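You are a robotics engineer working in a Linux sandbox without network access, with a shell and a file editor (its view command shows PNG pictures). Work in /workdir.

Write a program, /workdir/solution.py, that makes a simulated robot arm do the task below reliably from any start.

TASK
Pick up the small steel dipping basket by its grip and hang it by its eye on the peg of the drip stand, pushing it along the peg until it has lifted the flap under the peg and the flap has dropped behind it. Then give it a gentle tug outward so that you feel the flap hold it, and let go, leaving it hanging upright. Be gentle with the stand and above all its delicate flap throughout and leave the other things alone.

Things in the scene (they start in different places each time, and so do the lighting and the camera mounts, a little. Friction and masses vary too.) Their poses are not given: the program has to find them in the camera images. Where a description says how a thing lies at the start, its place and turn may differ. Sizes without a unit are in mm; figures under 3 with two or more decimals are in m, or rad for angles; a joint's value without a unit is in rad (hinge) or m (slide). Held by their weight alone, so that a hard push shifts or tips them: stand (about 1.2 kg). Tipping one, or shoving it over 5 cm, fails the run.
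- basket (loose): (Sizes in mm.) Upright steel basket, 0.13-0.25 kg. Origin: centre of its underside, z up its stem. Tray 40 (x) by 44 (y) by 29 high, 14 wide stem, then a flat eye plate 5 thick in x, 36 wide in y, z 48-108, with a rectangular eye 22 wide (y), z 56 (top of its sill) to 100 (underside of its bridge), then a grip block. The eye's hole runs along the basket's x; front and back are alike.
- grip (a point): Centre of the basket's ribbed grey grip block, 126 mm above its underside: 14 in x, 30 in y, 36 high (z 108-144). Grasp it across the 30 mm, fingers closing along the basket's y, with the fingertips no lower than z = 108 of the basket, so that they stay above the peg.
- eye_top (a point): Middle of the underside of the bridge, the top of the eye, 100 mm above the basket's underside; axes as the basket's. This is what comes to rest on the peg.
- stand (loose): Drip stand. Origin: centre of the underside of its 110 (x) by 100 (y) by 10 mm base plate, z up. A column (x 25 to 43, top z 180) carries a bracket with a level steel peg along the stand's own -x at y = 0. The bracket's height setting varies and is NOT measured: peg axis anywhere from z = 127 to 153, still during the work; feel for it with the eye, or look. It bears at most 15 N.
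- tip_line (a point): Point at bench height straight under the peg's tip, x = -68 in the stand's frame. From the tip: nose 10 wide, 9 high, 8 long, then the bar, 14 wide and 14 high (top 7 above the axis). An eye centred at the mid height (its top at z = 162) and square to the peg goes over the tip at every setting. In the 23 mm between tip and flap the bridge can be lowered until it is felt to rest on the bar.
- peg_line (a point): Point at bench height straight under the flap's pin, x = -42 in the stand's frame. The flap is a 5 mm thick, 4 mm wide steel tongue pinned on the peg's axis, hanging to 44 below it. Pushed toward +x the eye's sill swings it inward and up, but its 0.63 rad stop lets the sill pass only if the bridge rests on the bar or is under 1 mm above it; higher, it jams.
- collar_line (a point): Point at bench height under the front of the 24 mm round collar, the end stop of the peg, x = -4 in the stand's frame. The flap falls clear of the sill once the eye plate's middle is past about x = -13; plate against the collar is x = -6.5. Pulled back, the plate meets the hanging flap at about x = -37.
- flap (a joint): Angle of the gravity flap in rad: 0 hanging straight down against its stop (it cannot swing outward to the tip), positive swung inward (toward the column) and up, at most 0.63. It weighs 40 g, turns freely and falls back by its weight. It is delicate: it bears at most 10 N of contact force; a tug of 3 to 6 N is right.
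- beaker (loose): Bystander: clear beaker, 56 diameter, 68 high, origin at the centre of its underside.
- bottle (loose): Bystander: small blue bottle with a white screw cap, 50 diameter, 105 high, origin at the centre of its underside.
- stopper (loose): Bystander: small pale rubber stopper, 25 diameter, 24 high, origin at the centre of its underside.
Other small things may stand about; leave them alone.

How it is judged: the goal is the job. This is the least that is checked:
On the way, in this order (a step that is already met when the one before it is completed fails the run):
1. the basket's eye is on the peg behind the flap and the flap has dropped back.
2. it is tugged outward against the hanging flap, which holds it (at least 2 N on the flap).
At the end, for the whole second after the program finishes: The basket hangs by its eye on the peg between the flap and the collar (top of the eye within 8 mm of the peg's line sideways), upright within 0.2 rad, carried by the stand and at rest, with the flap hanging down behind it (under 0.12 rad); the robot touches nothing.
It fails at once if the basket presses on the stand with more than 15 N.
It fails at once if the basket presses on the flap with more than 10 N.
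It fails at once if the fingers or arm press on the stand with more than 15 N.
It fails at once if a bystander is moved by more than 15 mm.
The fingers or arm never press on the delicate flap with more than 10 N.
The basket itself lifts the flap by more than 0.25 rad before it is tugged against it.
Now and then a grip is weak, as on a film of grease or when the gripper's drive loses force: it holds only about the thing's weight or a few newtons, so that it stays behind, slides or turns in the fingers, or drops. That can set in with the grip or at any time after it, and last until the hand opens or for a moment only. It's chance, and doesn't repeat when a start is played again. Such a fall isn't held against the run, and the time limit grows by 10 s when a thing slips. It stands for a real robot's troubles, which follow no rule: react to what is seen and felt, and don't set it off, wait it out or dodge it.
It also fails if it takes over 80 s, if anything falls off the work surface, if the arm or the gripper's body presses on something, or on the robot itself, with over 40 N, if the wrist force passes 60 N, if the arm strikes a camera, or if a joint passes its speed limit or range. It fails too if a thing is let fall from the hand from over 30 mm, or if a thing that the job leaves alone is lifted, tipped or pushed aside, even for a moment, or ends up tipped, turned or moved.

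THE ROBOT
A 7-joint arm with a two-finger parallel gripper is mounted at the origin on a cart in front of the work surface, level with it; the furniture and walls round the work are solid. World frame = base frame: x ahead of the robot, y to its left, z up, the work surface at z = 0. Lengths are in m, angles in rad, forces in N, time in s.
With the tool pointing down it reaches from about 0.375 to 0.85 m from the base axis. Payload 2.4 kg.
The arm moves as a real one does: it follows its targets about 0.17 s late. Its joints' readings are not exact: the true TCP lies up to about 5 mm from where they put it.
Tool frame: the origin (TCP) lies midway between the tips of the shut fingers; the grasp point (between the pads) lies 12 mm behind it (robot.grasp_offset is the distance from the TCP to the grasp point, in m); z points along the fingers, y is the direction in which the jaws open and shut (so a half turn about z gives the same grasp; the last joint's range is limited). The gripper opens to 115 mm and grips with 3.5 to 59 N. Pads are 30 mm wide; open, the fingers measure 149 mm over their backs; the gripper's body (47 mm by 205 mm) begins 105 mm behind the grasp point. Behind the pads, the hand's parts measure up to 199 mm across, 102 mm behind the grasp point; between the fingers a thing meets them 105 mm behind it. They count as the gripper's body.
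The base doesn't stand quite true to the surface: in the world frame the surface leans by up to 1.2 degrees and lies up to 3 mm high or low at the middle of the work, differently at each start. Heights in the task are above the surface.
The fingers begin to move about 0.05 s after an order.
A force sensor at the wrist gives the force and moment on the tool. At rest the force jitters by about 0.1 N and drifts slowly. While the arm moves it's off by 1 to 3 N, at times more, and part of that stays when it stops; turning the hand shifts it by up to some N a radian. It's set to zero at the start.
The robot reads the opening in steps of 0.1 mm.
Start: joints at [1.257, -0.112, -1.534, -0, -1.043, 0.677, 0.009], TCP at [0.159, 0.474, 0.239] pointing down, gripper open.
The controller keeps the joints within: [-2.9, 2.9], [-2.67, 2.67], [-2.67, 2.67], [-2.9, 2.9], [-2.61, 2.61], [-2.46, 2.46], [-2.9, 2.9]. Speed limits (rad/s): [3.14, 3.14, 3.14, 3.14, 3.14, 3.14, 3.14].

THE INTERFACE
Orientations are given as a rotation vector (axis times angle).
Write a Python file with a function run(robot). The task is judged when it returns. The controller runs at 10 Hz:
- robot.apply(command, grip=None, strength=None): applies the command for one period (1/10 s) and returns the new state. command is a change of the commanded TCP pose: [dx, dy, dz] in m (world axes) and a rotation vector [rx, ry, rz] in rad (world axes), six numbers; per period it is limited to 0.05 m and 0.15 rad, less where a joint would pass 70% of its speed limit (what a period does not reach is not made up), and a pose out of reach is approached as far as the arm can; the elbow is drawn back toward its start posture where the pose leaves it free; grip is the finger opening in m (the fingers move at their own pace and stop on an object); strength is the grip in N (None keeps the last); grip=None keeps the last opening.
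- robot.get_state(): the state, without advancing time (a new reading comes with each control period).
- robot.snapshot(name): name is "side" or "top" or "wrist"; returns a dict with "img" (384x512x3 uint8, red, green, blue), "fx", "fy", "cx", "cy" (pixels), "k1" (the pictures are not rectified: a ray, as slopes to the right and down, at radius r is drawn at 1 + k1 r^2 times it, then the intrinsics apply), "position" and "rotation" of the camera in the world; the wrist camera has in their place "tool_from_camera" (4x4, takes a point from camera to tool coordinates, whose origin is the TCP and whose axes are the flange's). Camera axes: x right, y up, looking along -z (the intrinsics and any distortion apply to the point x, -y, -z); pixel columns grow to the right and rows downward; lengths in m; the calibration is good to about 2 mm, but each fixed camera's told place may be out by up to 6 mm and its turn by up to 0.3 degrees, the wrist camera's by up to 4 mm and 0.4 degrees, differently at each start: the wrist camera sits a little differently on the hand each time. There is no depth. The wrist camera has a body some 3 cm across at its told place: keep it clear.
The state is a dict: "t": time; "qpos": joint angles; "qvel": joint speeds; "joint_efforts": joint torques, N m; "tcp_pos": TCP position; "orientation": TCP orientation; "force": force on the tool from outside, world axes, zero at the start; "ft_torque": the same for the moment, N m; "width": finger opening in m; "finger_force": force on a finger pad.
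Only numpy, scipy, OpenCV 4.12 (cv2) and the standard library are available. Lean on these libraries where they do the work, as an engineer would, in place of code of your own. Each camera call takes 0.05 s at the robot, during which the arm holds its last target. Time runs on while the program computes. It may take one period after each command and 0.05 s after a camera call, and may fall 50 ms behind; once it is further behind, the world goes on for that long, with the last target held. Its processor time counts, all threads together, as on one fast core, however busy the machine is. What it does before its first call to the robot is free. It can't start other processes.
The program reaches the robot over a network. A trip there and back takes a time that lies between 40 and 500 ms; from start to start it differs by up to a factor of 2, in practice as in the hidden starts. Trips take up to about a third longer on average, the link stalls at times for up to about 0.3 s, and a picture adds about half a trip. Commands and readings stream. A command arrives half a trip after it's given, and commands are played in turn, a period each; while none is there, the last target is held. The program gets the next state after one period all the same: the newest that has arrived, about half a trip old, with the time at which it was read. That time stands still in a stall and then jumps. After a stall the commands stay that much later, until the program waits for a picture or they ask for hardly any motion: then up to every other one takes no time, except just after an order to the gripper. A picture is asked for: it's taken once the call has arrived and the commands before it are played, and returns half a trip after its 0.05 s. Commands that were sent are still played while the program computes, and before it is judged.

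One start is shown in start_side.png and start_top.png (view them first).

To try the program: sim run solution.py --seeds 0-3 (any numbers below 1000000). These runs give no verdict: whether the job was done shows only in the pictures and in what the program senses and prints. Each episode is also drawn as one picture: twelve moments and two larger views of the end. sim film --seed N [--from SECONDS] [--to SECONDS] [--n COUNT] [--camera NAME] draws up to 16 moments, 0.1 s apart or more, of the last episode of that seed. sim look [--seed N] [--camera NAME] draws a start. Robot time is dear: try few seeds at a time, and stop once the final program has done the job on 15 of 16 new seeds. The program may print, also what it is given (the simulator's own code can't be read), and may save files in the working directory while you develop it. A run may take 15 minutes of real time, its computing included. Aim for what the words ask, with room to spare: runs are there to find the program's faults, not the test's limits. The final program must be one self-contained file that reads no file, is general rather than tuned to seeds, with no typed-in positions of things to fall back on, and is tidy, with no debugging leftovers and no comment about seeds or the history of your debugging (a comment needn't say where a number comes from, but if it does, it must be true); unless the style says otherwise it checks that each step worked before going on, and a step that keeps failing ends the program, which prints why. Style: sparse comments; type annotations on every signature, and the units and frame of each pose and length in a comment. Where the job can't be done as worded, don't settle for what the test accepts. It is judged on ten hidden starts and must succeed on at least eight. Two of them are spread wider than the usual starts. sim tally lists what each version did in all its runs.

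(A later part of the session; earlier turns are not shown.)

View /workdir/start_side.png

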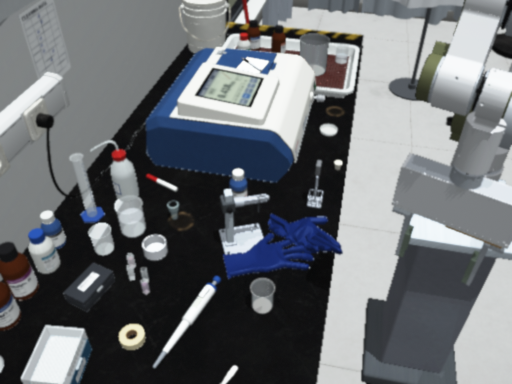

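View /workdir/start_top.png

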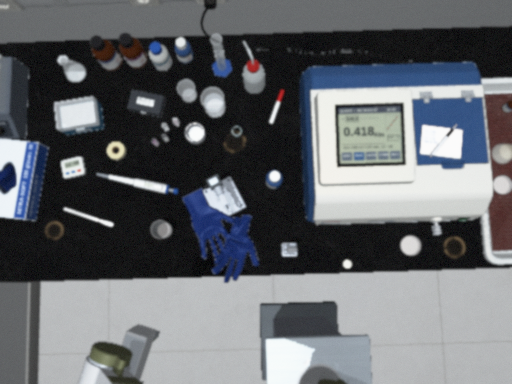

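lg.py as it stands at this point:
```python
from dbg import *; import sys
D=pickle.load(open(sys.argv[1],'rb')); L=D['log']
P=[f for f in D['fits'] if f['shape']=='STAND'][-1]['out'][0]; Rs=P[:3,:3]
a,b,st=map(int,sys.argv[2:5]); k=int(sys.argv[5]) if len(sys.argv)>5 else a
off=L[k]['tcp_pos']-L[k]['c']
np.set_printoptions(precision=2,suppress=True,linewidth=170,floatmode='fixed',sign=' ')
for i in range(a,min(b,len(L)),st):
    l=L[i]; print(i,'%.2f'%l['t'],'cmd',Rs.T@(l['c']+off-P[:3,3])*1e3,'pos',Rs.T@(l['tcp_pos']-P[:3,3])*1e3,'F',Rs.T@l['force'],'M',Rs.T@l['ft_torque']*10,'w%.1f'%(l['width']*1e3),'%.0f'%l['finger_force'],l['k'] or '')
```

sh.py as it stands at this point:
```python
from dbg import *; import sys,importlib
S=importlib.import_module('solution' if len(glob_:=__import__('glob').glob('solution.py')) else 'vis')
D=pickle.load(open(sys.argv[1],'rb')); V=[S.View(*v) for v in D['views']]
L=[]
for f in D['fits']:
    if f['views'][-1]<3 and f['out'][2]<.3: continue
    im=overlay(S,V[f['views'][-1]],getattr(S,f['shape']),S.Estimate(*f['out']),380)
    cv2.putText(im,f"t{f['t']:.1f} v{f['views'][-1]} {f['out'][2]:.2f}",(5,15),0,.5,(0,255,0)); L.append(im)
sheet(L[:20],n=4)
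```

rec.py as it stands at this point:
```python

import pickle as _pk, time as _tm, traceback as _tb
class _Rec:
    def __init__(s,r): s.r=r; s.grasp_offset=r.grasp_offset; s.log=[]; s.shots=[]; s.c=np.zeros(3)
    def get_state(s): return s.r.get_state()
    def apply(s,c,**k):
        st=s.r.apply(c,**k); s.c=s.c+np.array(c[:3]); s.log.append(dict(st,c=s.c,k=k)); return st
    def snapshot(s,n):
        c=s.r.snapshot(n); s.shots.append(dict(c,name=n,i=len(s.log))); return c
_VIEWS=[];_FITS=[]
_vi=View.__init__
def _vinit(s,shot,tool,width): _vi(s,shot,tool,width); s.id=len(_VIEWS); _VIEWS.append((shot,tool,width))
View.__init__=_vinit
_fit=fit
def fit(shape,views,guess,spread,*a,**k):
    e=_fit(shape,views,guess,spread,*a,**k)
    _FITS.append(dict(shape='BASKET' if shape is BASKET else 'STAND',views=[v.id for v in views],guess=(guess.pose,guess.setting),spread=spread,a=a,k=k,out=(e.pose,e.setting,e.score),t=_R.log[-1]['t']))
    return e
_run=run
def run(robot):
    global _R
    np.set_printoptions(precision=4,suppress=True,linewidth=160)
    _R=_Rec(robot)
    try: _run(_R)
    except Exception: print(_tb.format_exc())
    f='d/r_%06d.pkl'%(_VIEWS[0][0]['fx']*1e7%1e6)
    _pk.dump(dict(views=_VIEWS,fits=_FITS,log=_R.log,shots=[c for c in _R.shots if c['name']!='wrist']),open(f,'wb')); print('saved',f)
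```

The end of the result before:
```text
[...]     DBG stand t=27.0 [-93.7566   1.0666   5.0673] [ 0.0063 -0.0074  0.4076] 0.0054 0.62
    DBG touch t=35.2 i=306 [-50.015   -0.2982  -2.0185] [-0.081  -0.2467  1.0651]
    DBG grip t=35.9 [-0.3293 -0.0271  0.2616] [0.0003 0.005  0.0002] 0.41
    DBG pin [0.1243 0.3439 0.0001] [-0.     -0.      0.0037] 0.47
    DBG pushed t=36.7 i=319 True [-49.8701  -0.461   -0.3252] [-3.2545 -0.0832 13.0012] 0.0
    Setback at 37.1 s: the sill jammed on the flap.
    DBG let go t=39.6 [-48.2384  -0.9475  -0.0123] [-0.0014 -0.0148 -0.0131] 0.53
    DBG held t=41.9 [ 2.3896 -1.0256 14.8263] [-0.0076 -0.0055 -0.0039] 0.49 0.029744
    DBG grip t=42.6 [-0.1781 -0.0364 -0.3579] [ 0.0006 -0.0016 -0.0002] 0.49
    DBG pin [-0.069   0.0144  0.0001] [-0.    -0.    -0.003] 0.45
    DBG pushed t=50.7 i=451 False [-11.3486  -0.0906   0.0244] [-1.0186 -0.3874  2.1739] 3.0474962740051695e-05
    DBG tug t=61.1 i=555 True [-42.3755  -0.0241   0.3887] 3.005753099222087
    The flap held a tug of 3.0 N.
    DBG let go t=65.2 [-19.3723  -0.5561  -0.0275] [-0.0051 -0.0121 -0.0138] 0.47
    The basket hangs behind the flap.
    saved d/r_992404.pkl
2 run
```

```bash
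cd /workdir; sed -i "s|_VIEWS\[0\]\[0\]\['fx'\]\*1e7%1e6|abs(_VIEWS[0][0]['tool_from_camera'][0][3])*1e11%1e6|" rec.py; python3 lg.py d/r_992404.pkl 298 335 1 220;  python3 lg.py d/r_992404.pkl 335 570 3 220; python3 sh.py d/r_992404.pkl
```

View /workdir/m.png

```text
298 33.25 cmd [-47.37  -1.36  15.83] pos [-47.17  -1.41  14.63] F [-2.07  0.62  2.41] M [ 0.23  2.04 -0.04] w29.7 50 
299 33.34 cmd [-47.37  -1.36  15.83] pos [-47.15  -1.41  14.62] F [-2.02  0.70  2.58] M [ 0.18  1.97  0.01] w29.7 50 
300 33.65 cmd [-47.37  -1.36  15.83] pos [-47.17  -1.40  14.61] F [-2.08  0.76  2.50] M [ 0.22  2.02 -0.02] w29.7 50 
301 33.75 cmd [-47.37  -1.36  15.83] pos [-47.18  -1.41  14.63] F [-2.08  0.75  2.25] M [ 0.16  2.02 -0.01] w29.7 50 
302 33.86 cmd [-47.37  -1.36  15.83] pos [-47.16  -1.42  14.63] F [-1.97  0.71  2.40] M [ 0.23  2.01  0.01] w29.7 50 
303 33.96 cmd [-47.37  -1.36  15.83] pos [-47.18  -1.42  14.62] F [-1.99  0.59  2.41] M [ 0.18  1.98 -0.04] w29.7 50 
304 34.06 cmd [-46.67  -1.40  15.90] pos [-47.17  -1.42  14.63] F [-1.98  0.66  2.56] M [ 0.22  1.93 -0.03] w29.7 50 
305 34.16 cmd [-45.97  -1.44  15.98] pos [-47.18  -1.40  14.61] F [-1.79  0.48  2.34] M [ 0.06  1.15 -0.03] w29.7 50 
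306 34.25 cmd [-45.27  -1.49  16.06] pos [-47.17  -1.41  14.64] F [-1.87  0.54  1.09] M [-0.02  1.27 -0.04] w29.7 50 
307 34.36 cmd [-44.57  -1.53  16.12] pos [-47.09  -1.42  14.68] F [-2.17  0.52  0.28] M [ 0.05  1.71  0.03] w29.7 50 
308 34.46 cmd [-43.87  -1.57  16.17] pos [-46.59  -1.47  14.67] F [-1.80  0.45 -0.66] M [-0.14  1.11  0.02] w29.7 50 
309 34.56 cmd [-43.17  -1.61  16.22] pos [-46.16  -1.53  14.70] F [-1.63  0.37 -1.46] M [-0.06  0.73 -0.01] w29.7 50 
310 34.66 cmd [-42.47  -1.65  16.25] pos [-45.75  -1.57  14.74] F [-1.26  0.23 -2.25] M [-0.15  0.36 -0.00] w29.7 50 
311 34.76 cmd [-41.77  -1.69  16.27] pos [-45.34  -1.63  14.88] F [-1.95  0.29 -2.56] M [-0.16  0.65 -0.02] w29.7 50 
312 34.86 cmd [-41.07  -1.72  16.27] pos [-43.92  -1.76  15.27] F [-1.28  0.07 -2.66] M [-0.26  0.26 -0.01] w29.7 50 
313 34.96 cmd [-41.07  -1.72  16.27] pos [-42.81  -1.72  15.60] F [-1.52  0.21 -2.44] M [-0.10  0.41  0.05] w29.7 50 
314 35.05 cmd [-41.07  -1.72  16.27] pos [-42.06  -1.75  15.66] F [-1.54  0.28 -2.61] M [-0.16  0.43  0.07] w29.7 50 
315 35.16 cmd [-41.07  -1.72  16.27] pos [-41.44  -1.79  15.65] F [-1.41  0.41 -2.48] M [-0.17  0.40 -0.03] w29.7 50 
316 35.48 cmd [-41.07  -1.72  16.27] pos [-41.14  -1.82  15.82] F [-1.42  0.49 -2.54] M [-0.13  0.49  0.04] w29.7 50 
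317 35.59 cmd [-41.07  -1.72  16.27] pos [-41.11  -1.85  15.85] F [-1.52  0.49 -2.58] M [-0.13  0.42 -0.08] w29.7 50 {'grip': 0.058, 'strength': 50.0}
318 35.68 cmd [-41.07  -1.72  16.27] pos [-40.90  -1.87  16.05] F [-1.62  0.46 -0.04] M [-0.04  0.38 -0.04] w32.3 0 
319 35.77 cmd [-41.07  -1.72  16.27] pos [-40.25  -1.97  16.66] F [-1.27  0.48 -0.07] M [-0.25  0.19 -0.06] w42.2 0 
320 35.88 cmd [-41.07  -1.72  16.27] pos [-40.44  -1.95  16.46] F [-1.42  0.56 -0.20] M [-0.13  0.42 -0.01] w53.9 0 
321 35.98 cmd [-41.07  -1.72  16.27] pos [-40.30  -1.95  16.62] F [-1.43  0.82  0.06] M [-0.18  0.31  0.02] w57.6 0 
322 36.08 cmd [-41.10  -1.71  18.41] pos [-40.43  -1.95  16.48] F [-1.37  0.44 -0.05] M [-0.12  0.40  0.03] w57.9 0 
323 36.18 cmd [-41.17  -1.68  24.08] pos [-40.30  -1.97  16.62] F [-1.35  0.56  0.28] M [-0.16  0.33  0.04] w58.1 0 
324 36.28 cmd [-41.28  -1.64  32.09] pos [-40.53  -1.92  16.93] F [-1.42  0.56 -0.62] M [-0.18  0.34 -0.05] w58.1 0 
325 36.38 cmd [-41.40  -1.60  41.26] pos [-40.14  -1.96  19.42] F [-1.38  0.04 -0.28] M [-0.16  0.32  0.01] w58.1 0 
326 36.48 cmd [-41.53  -1.55  50.44] pos [-40.01  -1.97  24.20] F [-1.17  0.24 -0.64] M [-0.31  0.05 -0.04] w58.1 0 
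327 36.58 cmd [-41.64  -1.52  58.45] pos [-41.27  -1.78  31.07] F [-1.83  0.48 -0.83] M [-0.19  0.42 -0.03] w58.1 0 
328 36.67 cmd [-41.71  -1.49  64.11] pos [-40.98  -1.79  40.45] F [-1.53  0.13  0.17] M [-0.24  0.29  0.04] w58.1 0 
329 36.77 cmd [-41.74  -1.48  66.26] pos [-40.68  -1.82  50.53] F [-0.76  0.22 -0.29] M [-0.22  0.24  0.02] w58.1 0 
330 36.89 cmd [-41.74  -1.48  66.26] pos [-40.98  -1.76  59.30] F [-1.79  0.58  0.02] M [-0.11  0.36  0.04] w58.1 0 
331 36.98 cmd [-41.74  -1.48  66.26] pos [-41.11  -1.74  63.47] F [-1.38  0.52  0.26] M [-0.22  0.27  0.00] w58.1 0 
332 37.08 cmd [-41.74  -1.48  66.26] pos [-41.46  -1.68  65.13] F [-1.42  0.37  0.03] M [-0.23  0.29 -0.00] w58.1 0 
333 37.40 cmd [-41.74  -1.48  66.26] pos [-41.95  -1.61  65.44] F [-1.13  0.19 -0.35] M [-0.21  0.24 -0.01] w58.1 0 
334 37.50 cmd [-41.73  -1.50  64.82] pos [-41.93  -1.62  65.49] F [-1.10  0.42 -0.36] M [-0.15  0.25  0.01] w58.1 0 
335 37.59 cmd [-41.70  -1.54  60.91] pos [-41.91  -1.61  65.52] F [-1.11  0.47 -0.39] M [-0.23  0.20 -0.09] w58.1 0 
338 37.90 cmd [-41.55  -1.79  40.52] pos [-41.71  -1.64  61.86] F [-1.15  0.46  0.35] M [-0.20  0.24 -0.06] w58.1 0 
341 38.20 cmd [-41.39  -2.03  20.13] pos [-41.69  -1.71  39.03] F [-0.71  0.12 -0.82] M [-0.22  0.31  0.09] w58.1 0 
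344 38.51 cmd [-41.35  -2.10  14.78] pos [-41.63  -1.77  18.36] F [-1.11  0.22 -0.55] M [-0.26  0.18 -0.01] w58.1 0 
347 38.80 cmd [-41.35  -2.10  14.78] pos [-41.08  -1.86  14.84] F [-1.05  0.19  0.16] M [-0.27  0.21 -0.04] w55.9 0 
350 39.10 cmd [-41.35  -2.10  14.78] pos [-41.14  -1.92  14.65] F [-1.04  0.73  0.43] M [ 0.68  0.18  0.01] w29.7 50 
353 39.39 cmd [-41.35  -2.10  14.78] pos [-41.13  -1.95  14.62] F [-1.34  1.31  2.01] M [ 2.05  0.74  0.02] w29.7 50 
356 39.85 cmd [-41.35  -2.10  15.78] pos [-41.09  -2.09  14.60] F [-1.58  1.32  2.56] M [ 2.04  1.45 -0.01] w29.7 50 
359 40.43 cmd [-41.35  -2.10  15.78] pos [-41.06  -2.20  14.59] F [-1.57  1.18  2.66] M [ 1.92  1.36 -0.06] w29.7 50 
362 40.73 cmd [-41.35  -2.10  15.78] pos [-41.04  -2.20  14.61] F [-1.86  1.31  2.60] M [ 1.82  1.38 -0.06] w29.7 50 
365 41.03 cmd [-39.25  -2.15  16.00] pos [-41.07  -2.18  14.61] F [-1.14  0.85  1.70] M [ 1.55 -0.03  0.02] w29.7 50 
368 41.33 cmd [-37.15  -2.19  16.19] pos [-40.48  -2.48  14.67] F [-1.54  0.57 -0.68] M [-0.15  0.99 -0.02] w29.7 50 
371 41.62 cmd [-35.05  -2.18  16.27] pos [-38.36  -2.69  14.99] F [-1.43  0.30 -2.77] M [-0.19  0.26  0.06] w29.7 50 
374 41.92 cmd [-35.05  -2.18  16.27] pos [-35.50  -2.44  15.62] F [-1.50  0.28 -2.29] M [-0.27  0.29  0.02] w29.7 50 
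377 42.44 cmd [-35.05  -2.18  16.27] pos [-35.11  -2.40  15.85] F [-1.75  0.39 -0.57] M [-0.20  0.38 -0.01] w30.2 0 
380 42.75 cmd [-35.05  -2.18  16.27] pos [-34.21  -2.53  16.69] F [-1.42  0.35 -0.23] M [-0.31  0.12 -0.05] w57.3 0 
383 43.05 cmd [-35.26  -2.11  32.09] pos [-34.45  -2.47  16.99] F [-1.63  0.27 -0.64] M [-0.27  0.21 -0.03] w58.1 0 
386 43.35 cmd [-35.62  -1.98  58.46] pos [-35.23  -2.32  31.05] F [-1.75  0.40 -0.67] M [-0.18  0.34  0.07] w58.1 0 
389 43.65 cmd [-35.72  -1.94  66.27] pos [-34.95  -2.30  58.80] F [-1.31 -0.08  0.47] M [-0.17  0.23  0.02] w58.1 0 
392 44.18 cmd [-35.72  -1.94  66.27] pos [-35.94  -2.13  65.45] F [-1.34  0.50 -0.06] M [-0.18  0.23 -0.03] w58.1 0 
395 44.48 cmd [-35.61  -2.12  55.14] pos [-35.85  -2.16  65.93] F [-1.44  0.19 -0.18] M [-0.17  0.20 -0.01] w58.1 0 
398 44.78 cmd [-35.38  -2.47  32.88] pos [-36.39  -1.64  53.05] F [-1.24  0.15 -0.51] M [-0.14  0.39 -0.03] w58.1 0 
401 45.09 cmd [-35.20  -2.73  16.18] pos [-35.22  -1.49  31.91] F [-1.59  0.57 -0.33] M [-0.18  0.34  0.02] w58.1 0 
404 45.38 cmd [-35.19  -2.75  14.74] pos [-35.33  -1.26  16.49] F [-1.14  0.58 -0.56] M [-0.04  0.30 -0.01] w58.1 0 
407 45.68 cmd [-35.19  -2.75  14.74] pos [-34.92  -2.61  14.74] F [-1.40  0.17 -0.16] M [-0.23  0.29 -0.02] w46.5 0 
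410 45.98 cmd [-35.19  -2.75  14.74] pos [-35.03  -2.71  14.49] F [-1.52  0.66  0.24] M [ 0.56  0.56 -0.02] w29.7 50 
413 46.52 cmd [-35.19  -2.75  14.74] pos [-34.99  -2.71  14.49] F [-2.22  0.91  1.56] M [ 0.90  1.73  0.05] w29.7 50 
416 46.83 cmd [-35.19  -2.75  15.74] pos [-35.00  -2.72  14.48] F [-2.07  0.93  1.78] M [ 0.97  2.07  0.01] w29.7 50 
419 47.33 cmd [-35.19  -2.75  15.74] pos [-34.90  -2.91  14.47] F [-1.87  0.94  1.63] M [ 1.37  1.20  0.03] w29.7 50 
422 47.63 cmd [-34.49  -2.75  15.82] pos [-34.93  -2.92  14.49] F [-1.24  0.92  1.32] M [ 1.21 -0.58  0.02] w29.7 50 
425 47.93 cmd [-32.39  -2.73  16.03] pos [-35.06  -3.01  14.54] F [-1.44  0.24 -1.50] M [ 0.00  0.38 -0.01] w29.7 50 
428 48.23 cmd [-30.29  -2.70  16.15] pos [-33.81  -3.19  14.89] F [-1.20  0.38 -2.33] M [-0.18  0.49  0.01] w29.7 50 
431 48.53 cmd [-28.19  -2.62  15.95] pos [-30.72  -3.60  15.54] F [-1.40  0.24 -2.43] M [-0.20  0.62 -0.01] w29.7 50 
434 48.83 cmd [-26.70  -2.49  15.51] pos [-28.36  -3.91  15.40] F [-1.52  0.29 -2.52] M [-0.51  0.68  0.05] w29.7 50 
437 49.13 cmd [-25.50  -2.40  15.12] pos [-26.66  -2.70  14.99] F [-1.66  0.02 -2.51] M [-0.24  0.74  0.04] w29.7 50 
440 49.43 cmd [-24.30  -2.44  14.83] pos [-25.40  -2.46  14.63] F [-1.59 -0.10 -2.57] M [-0.13  0.54  0.04] w29.7 50 
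443 49.73 cmd [-23.10  -2.54  14.61] pos [-24.15  -2.54  14.54] F [-1.71  0.28 -1.75] M [-0.13  0.95  0.04] w29.7 50 
446 50.02 cmd [-21.90  -2.58  14.36] pos [-22.90  -2.65  14.52] F [-1.92  0.47 -0.05] M [-0.15  1.69  0.05] w29.7 50 
449 50.33 cmd [-20.70  -2.60  14.13] pos [-21.63  -2.75  14.49] F [-2.47  0.40  2.65] M [-0.10  2.75 -0.03] w29.7 50 
452 50.63 cmd [-19.50  -2.60  14.39] pos [-20.40  -2.79  14.44] F [-2.95  0.16  5.64] M [-0.06  4.10  0.05] w29.7 50 
455 50.93 cmd [-18.30  -2.61  14.76] pos [-19.29  -2.80  14.44] F [-2.67  0.38  5.40] M [-0.19  3.91 -0.02] w29.7 50 
458 51.23 cmd [-17.10  -2.61  15.11] pos [-18.18  -2.80  14.44] F [-2.81  0.33  5.09] M [-0.28  3.97  0.05] w29.7 50 
461 51.53 cmd [-15.90  -2.61  15.42] pos [-16.96  -2.76  14.46] F [-2.55  0.00  3.75] M [-0.32  3.02  0.02] w29.7 50 
464 51.83 cmd [-14.70  -2.62  15.66] pos [-15.95  -2.72  14.48] F [-2.26  0.27  1.83] M [-0.31  2.12  0.00] w29.7 50 
467 52.13 cmd [-13.50  -2.64  15.87] pos [-14.81  -2.69  14.53] F [-1.71  0.21 -1.10] M [-0.22  0.88 -0.01] w29.7 50 
470 52.43 cmd [-12.30  -2.66  15.98] pos [-13.56  -2.70  14.98] F [-1.46  0.53 -2.49] M [-0.22  0.32  0.01] w29.7 50 
473 52.73 cmd [-11.10  -2.68  15.74] pos [-12.24  -2.75  15.45] F [-1.31  0.46 -2.36] M [-0.19  0.27 -0.03] w29.7 50 
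476 53.03 cmd [-9.90 -2.69 15.35] pos [-11.03  -2.76  15.25] F [-1.33  0.62 -2.57] M [-0.24  0.33 -0.04] w29.7 50 
479 53.33 cmd [-9.50 -2.69 15.22] pos [-9.86 -2.78 14.86] F [-1.47  0.40 -2.22] M [-0.20  0.32 -0.06] w29.7 50 
482 53.63 cmd [-9.50 -2.69 15.22] pos [-9.50 -2.79 14.81] F [-1.33  0.51 -2.41] M [-0.19  0.35 -0.01] w29.7 50 
485 53.94 cmd [-9.50 -2.69 15.22] pos [-9.50 -2.78 14.79] F [-1.54  0.43 -2.59] M [-0.15  0.34 -0.00] w29.7 50 
488 54.23 cmd [-11.10  -2.70  15.11] pos [-9.51 -2.79 14.79] F [-1.57  0.45 -2.32] M [-0.17  0.31 -0.05] w29.7 50 
491 54.52 cmd [-13.50  -2.70  14.94] pos [-9.57 -2.80 14.66] F [-1.00  0.42 -2.49] M [-0.31 -0.37 -0.02] w29.7 50 
494 54.83 cmd [-15.90  -2.73  15.06] pos [-12.92  -2.36  14.56] F [-1.42  0.03 -1.81] M [-0.39  0.12  0.04] w29.7 50 
497 55.14 cmd [-18.30  -2.82  15.27] pos [-16.07  -1.96  14.57] F [-0.92  0.51 -2.32] M [-0.24  0.25 -0.08] w29.7 50 
500 55.43 cmd [-20.70  -2.96  15.45] pos [-18.32  -1.66  14.83] F [-1.29  0.27 -2.26] M [-0.21  0.34 -0.04] w29.7 50 
503 55.73 cmd [-23.10  -3.11  15.50] pos [-20.79  -2.63  15.04] F [-1.23  0.44 -2.56] M [-0.19  0.28 -0.05] w29.7 50 
506 56.03 cmd [-25.50  -3.10  15.49] pos [-23.22  -3.18  15.12] F [-1.27  0.42 -2.46] M [-0.23  0.33 -0.02] w29.7 50 
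509 56.33 cmd [-27.90  -3.04  15.46] pos [-25.62  -3.18  15.09] F [-1.18  0.52 -2.54] M [-0.17  0.33  0.07] w29.7 50 
512 56.63 cmd [-30.30  -2.99  15.44] pos [-28.02  -3.11  15.06] F [-1.25  0.24 -2.64] M [-0.26  0.29 -0.03] w29.7 50 
515 56.93 cmd [-32.70  -2.95  15.43] pos [-30.42  -3.05  15.05] F [-1.29  0.45 -2.33] M [-0.21  0.28 -0.07] w29.7 50 
518 57.23 cmd [-33.15  -2.92  15.42] pos [-32.58  -2.99  15.09] F [-1.22  0.76 -2.58] M [-0.25  0.39 -0.05] w29.7 50 
521 57.53 cmd [-33.60  -2.89  15.42] pos [-33.16  -2.96  14.95] F [-0.98  0.57 -2.49] M [-0.18  0.28  0.03] w29.7 50 
524 57.84 cmd [-34.05  -2.87  15.45] pos [-33.62  -2.96  14.99] F [-0.94  0.41 -2.51] M [-0.13  0.30 -0.06] w29.7 50 
527 58.14 cmd [-34.50  -2.85  15.46] pos [-34.08  -2.94  15.02] F [-1.17  0.40 -2.45] M [-0.21  0.33 -0.04] w29.7 50 
530 58.43 cmd [-34.95  -2.84  15.46] pos [-34.52  -2.91  15.03] F [-1.11  0.44 -2.55] M [-0.25  0.28 -0.08] w29.7 50 
533 58.73 cmd [-35.40  -2.83  15.46] pos [-34.95  -2.88  15.03] F [-0.89  0.30 -2.49] M [-0.16  0.27 -0.03] w29.7 50 
536 59.03 cmd [-35.85  -2.82  15.46] pos [-35.42  -2.88  15.03] F [-1.15  0.34 -2.61] M [-0.16  0.27 -0.07] w29.7 50 
539 59.33 cmd [-36.30  -2.81  15.47] pos [-35.85  -2.87  15.03] F [-1.13  0.48 -2.61] M [-0.24  0.32 -0.09] w29.7 50 
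542 59.63 cmd [-36.75  -2.80  15.46] pos [-36.24  -2.84  15.01] F [-0.81  0.39 -2.64] M [-0.17  0.22 -0.08] w29.7 50 
545 59.93 cmd [-37.20  -2.80  15.46] pos [-36.78  -2.84  15.04] F [-1.05  0.34 -2.61] M [-0.19  0.24  0.01] w29.7 50 
548 60.23 cmd [-37.65  -2.79  15.46] pos [-37.24  -2.84  15.03] F [-1.36  0.29 -2.68] M [-0.22  0.32 -0.01] w29.7 50 
551 60.53 cmd [-38.10  -2.79  15.46] pos [-37.68  -2.85  15.02] F [-1.49  0.52 -2.82] M [-0.24  0.29  0.04] w29.7 50 
554 60.83 cmd [-38.55  -2.79  15.46] pos [-37.94  -2.85  15.06] F [-1.09  0.31 -2.46] M [-0.19 -0.45 -0.06] w29.7 50 
557 61.13 cmd [-39.00  -2.78  15.44] pos [-38.13  -2.86  15.12] F [-0.64  0.42 -2.75] M [-0.21 -1.95  0.02] w29.7 50 
560 61.42 cmd [-39.45  -2.78  15.39] pos [-38.35  -2.84  15.15] F [ 0.19  0.49 -2.90] M [-0.20 -4.10 -0.01] w29.7 50 
563 61.73 cmd [-39.90  -2.77  15.34] pos [-38.60  -2.84  15.15] F [ 1.02  0.36 -3.04] M [-0.30 -6.88  0.00] w29.7 50 
566 62.03 cmd [-40.35  -2.77  15.30] pos [-39.48  -2.82  15.10] F [ 1.22  0.18 -2.22] M [-0.40 -7.00 -0.07] w29.7 50 
569 62.32 cmd [-40.80  -2.77  15.27] pos [-40.43  -2.74  14.92] F [ 1.05  0.30 -1.97] M [-0.38 -6.69 -0.05] w29.7 50
```

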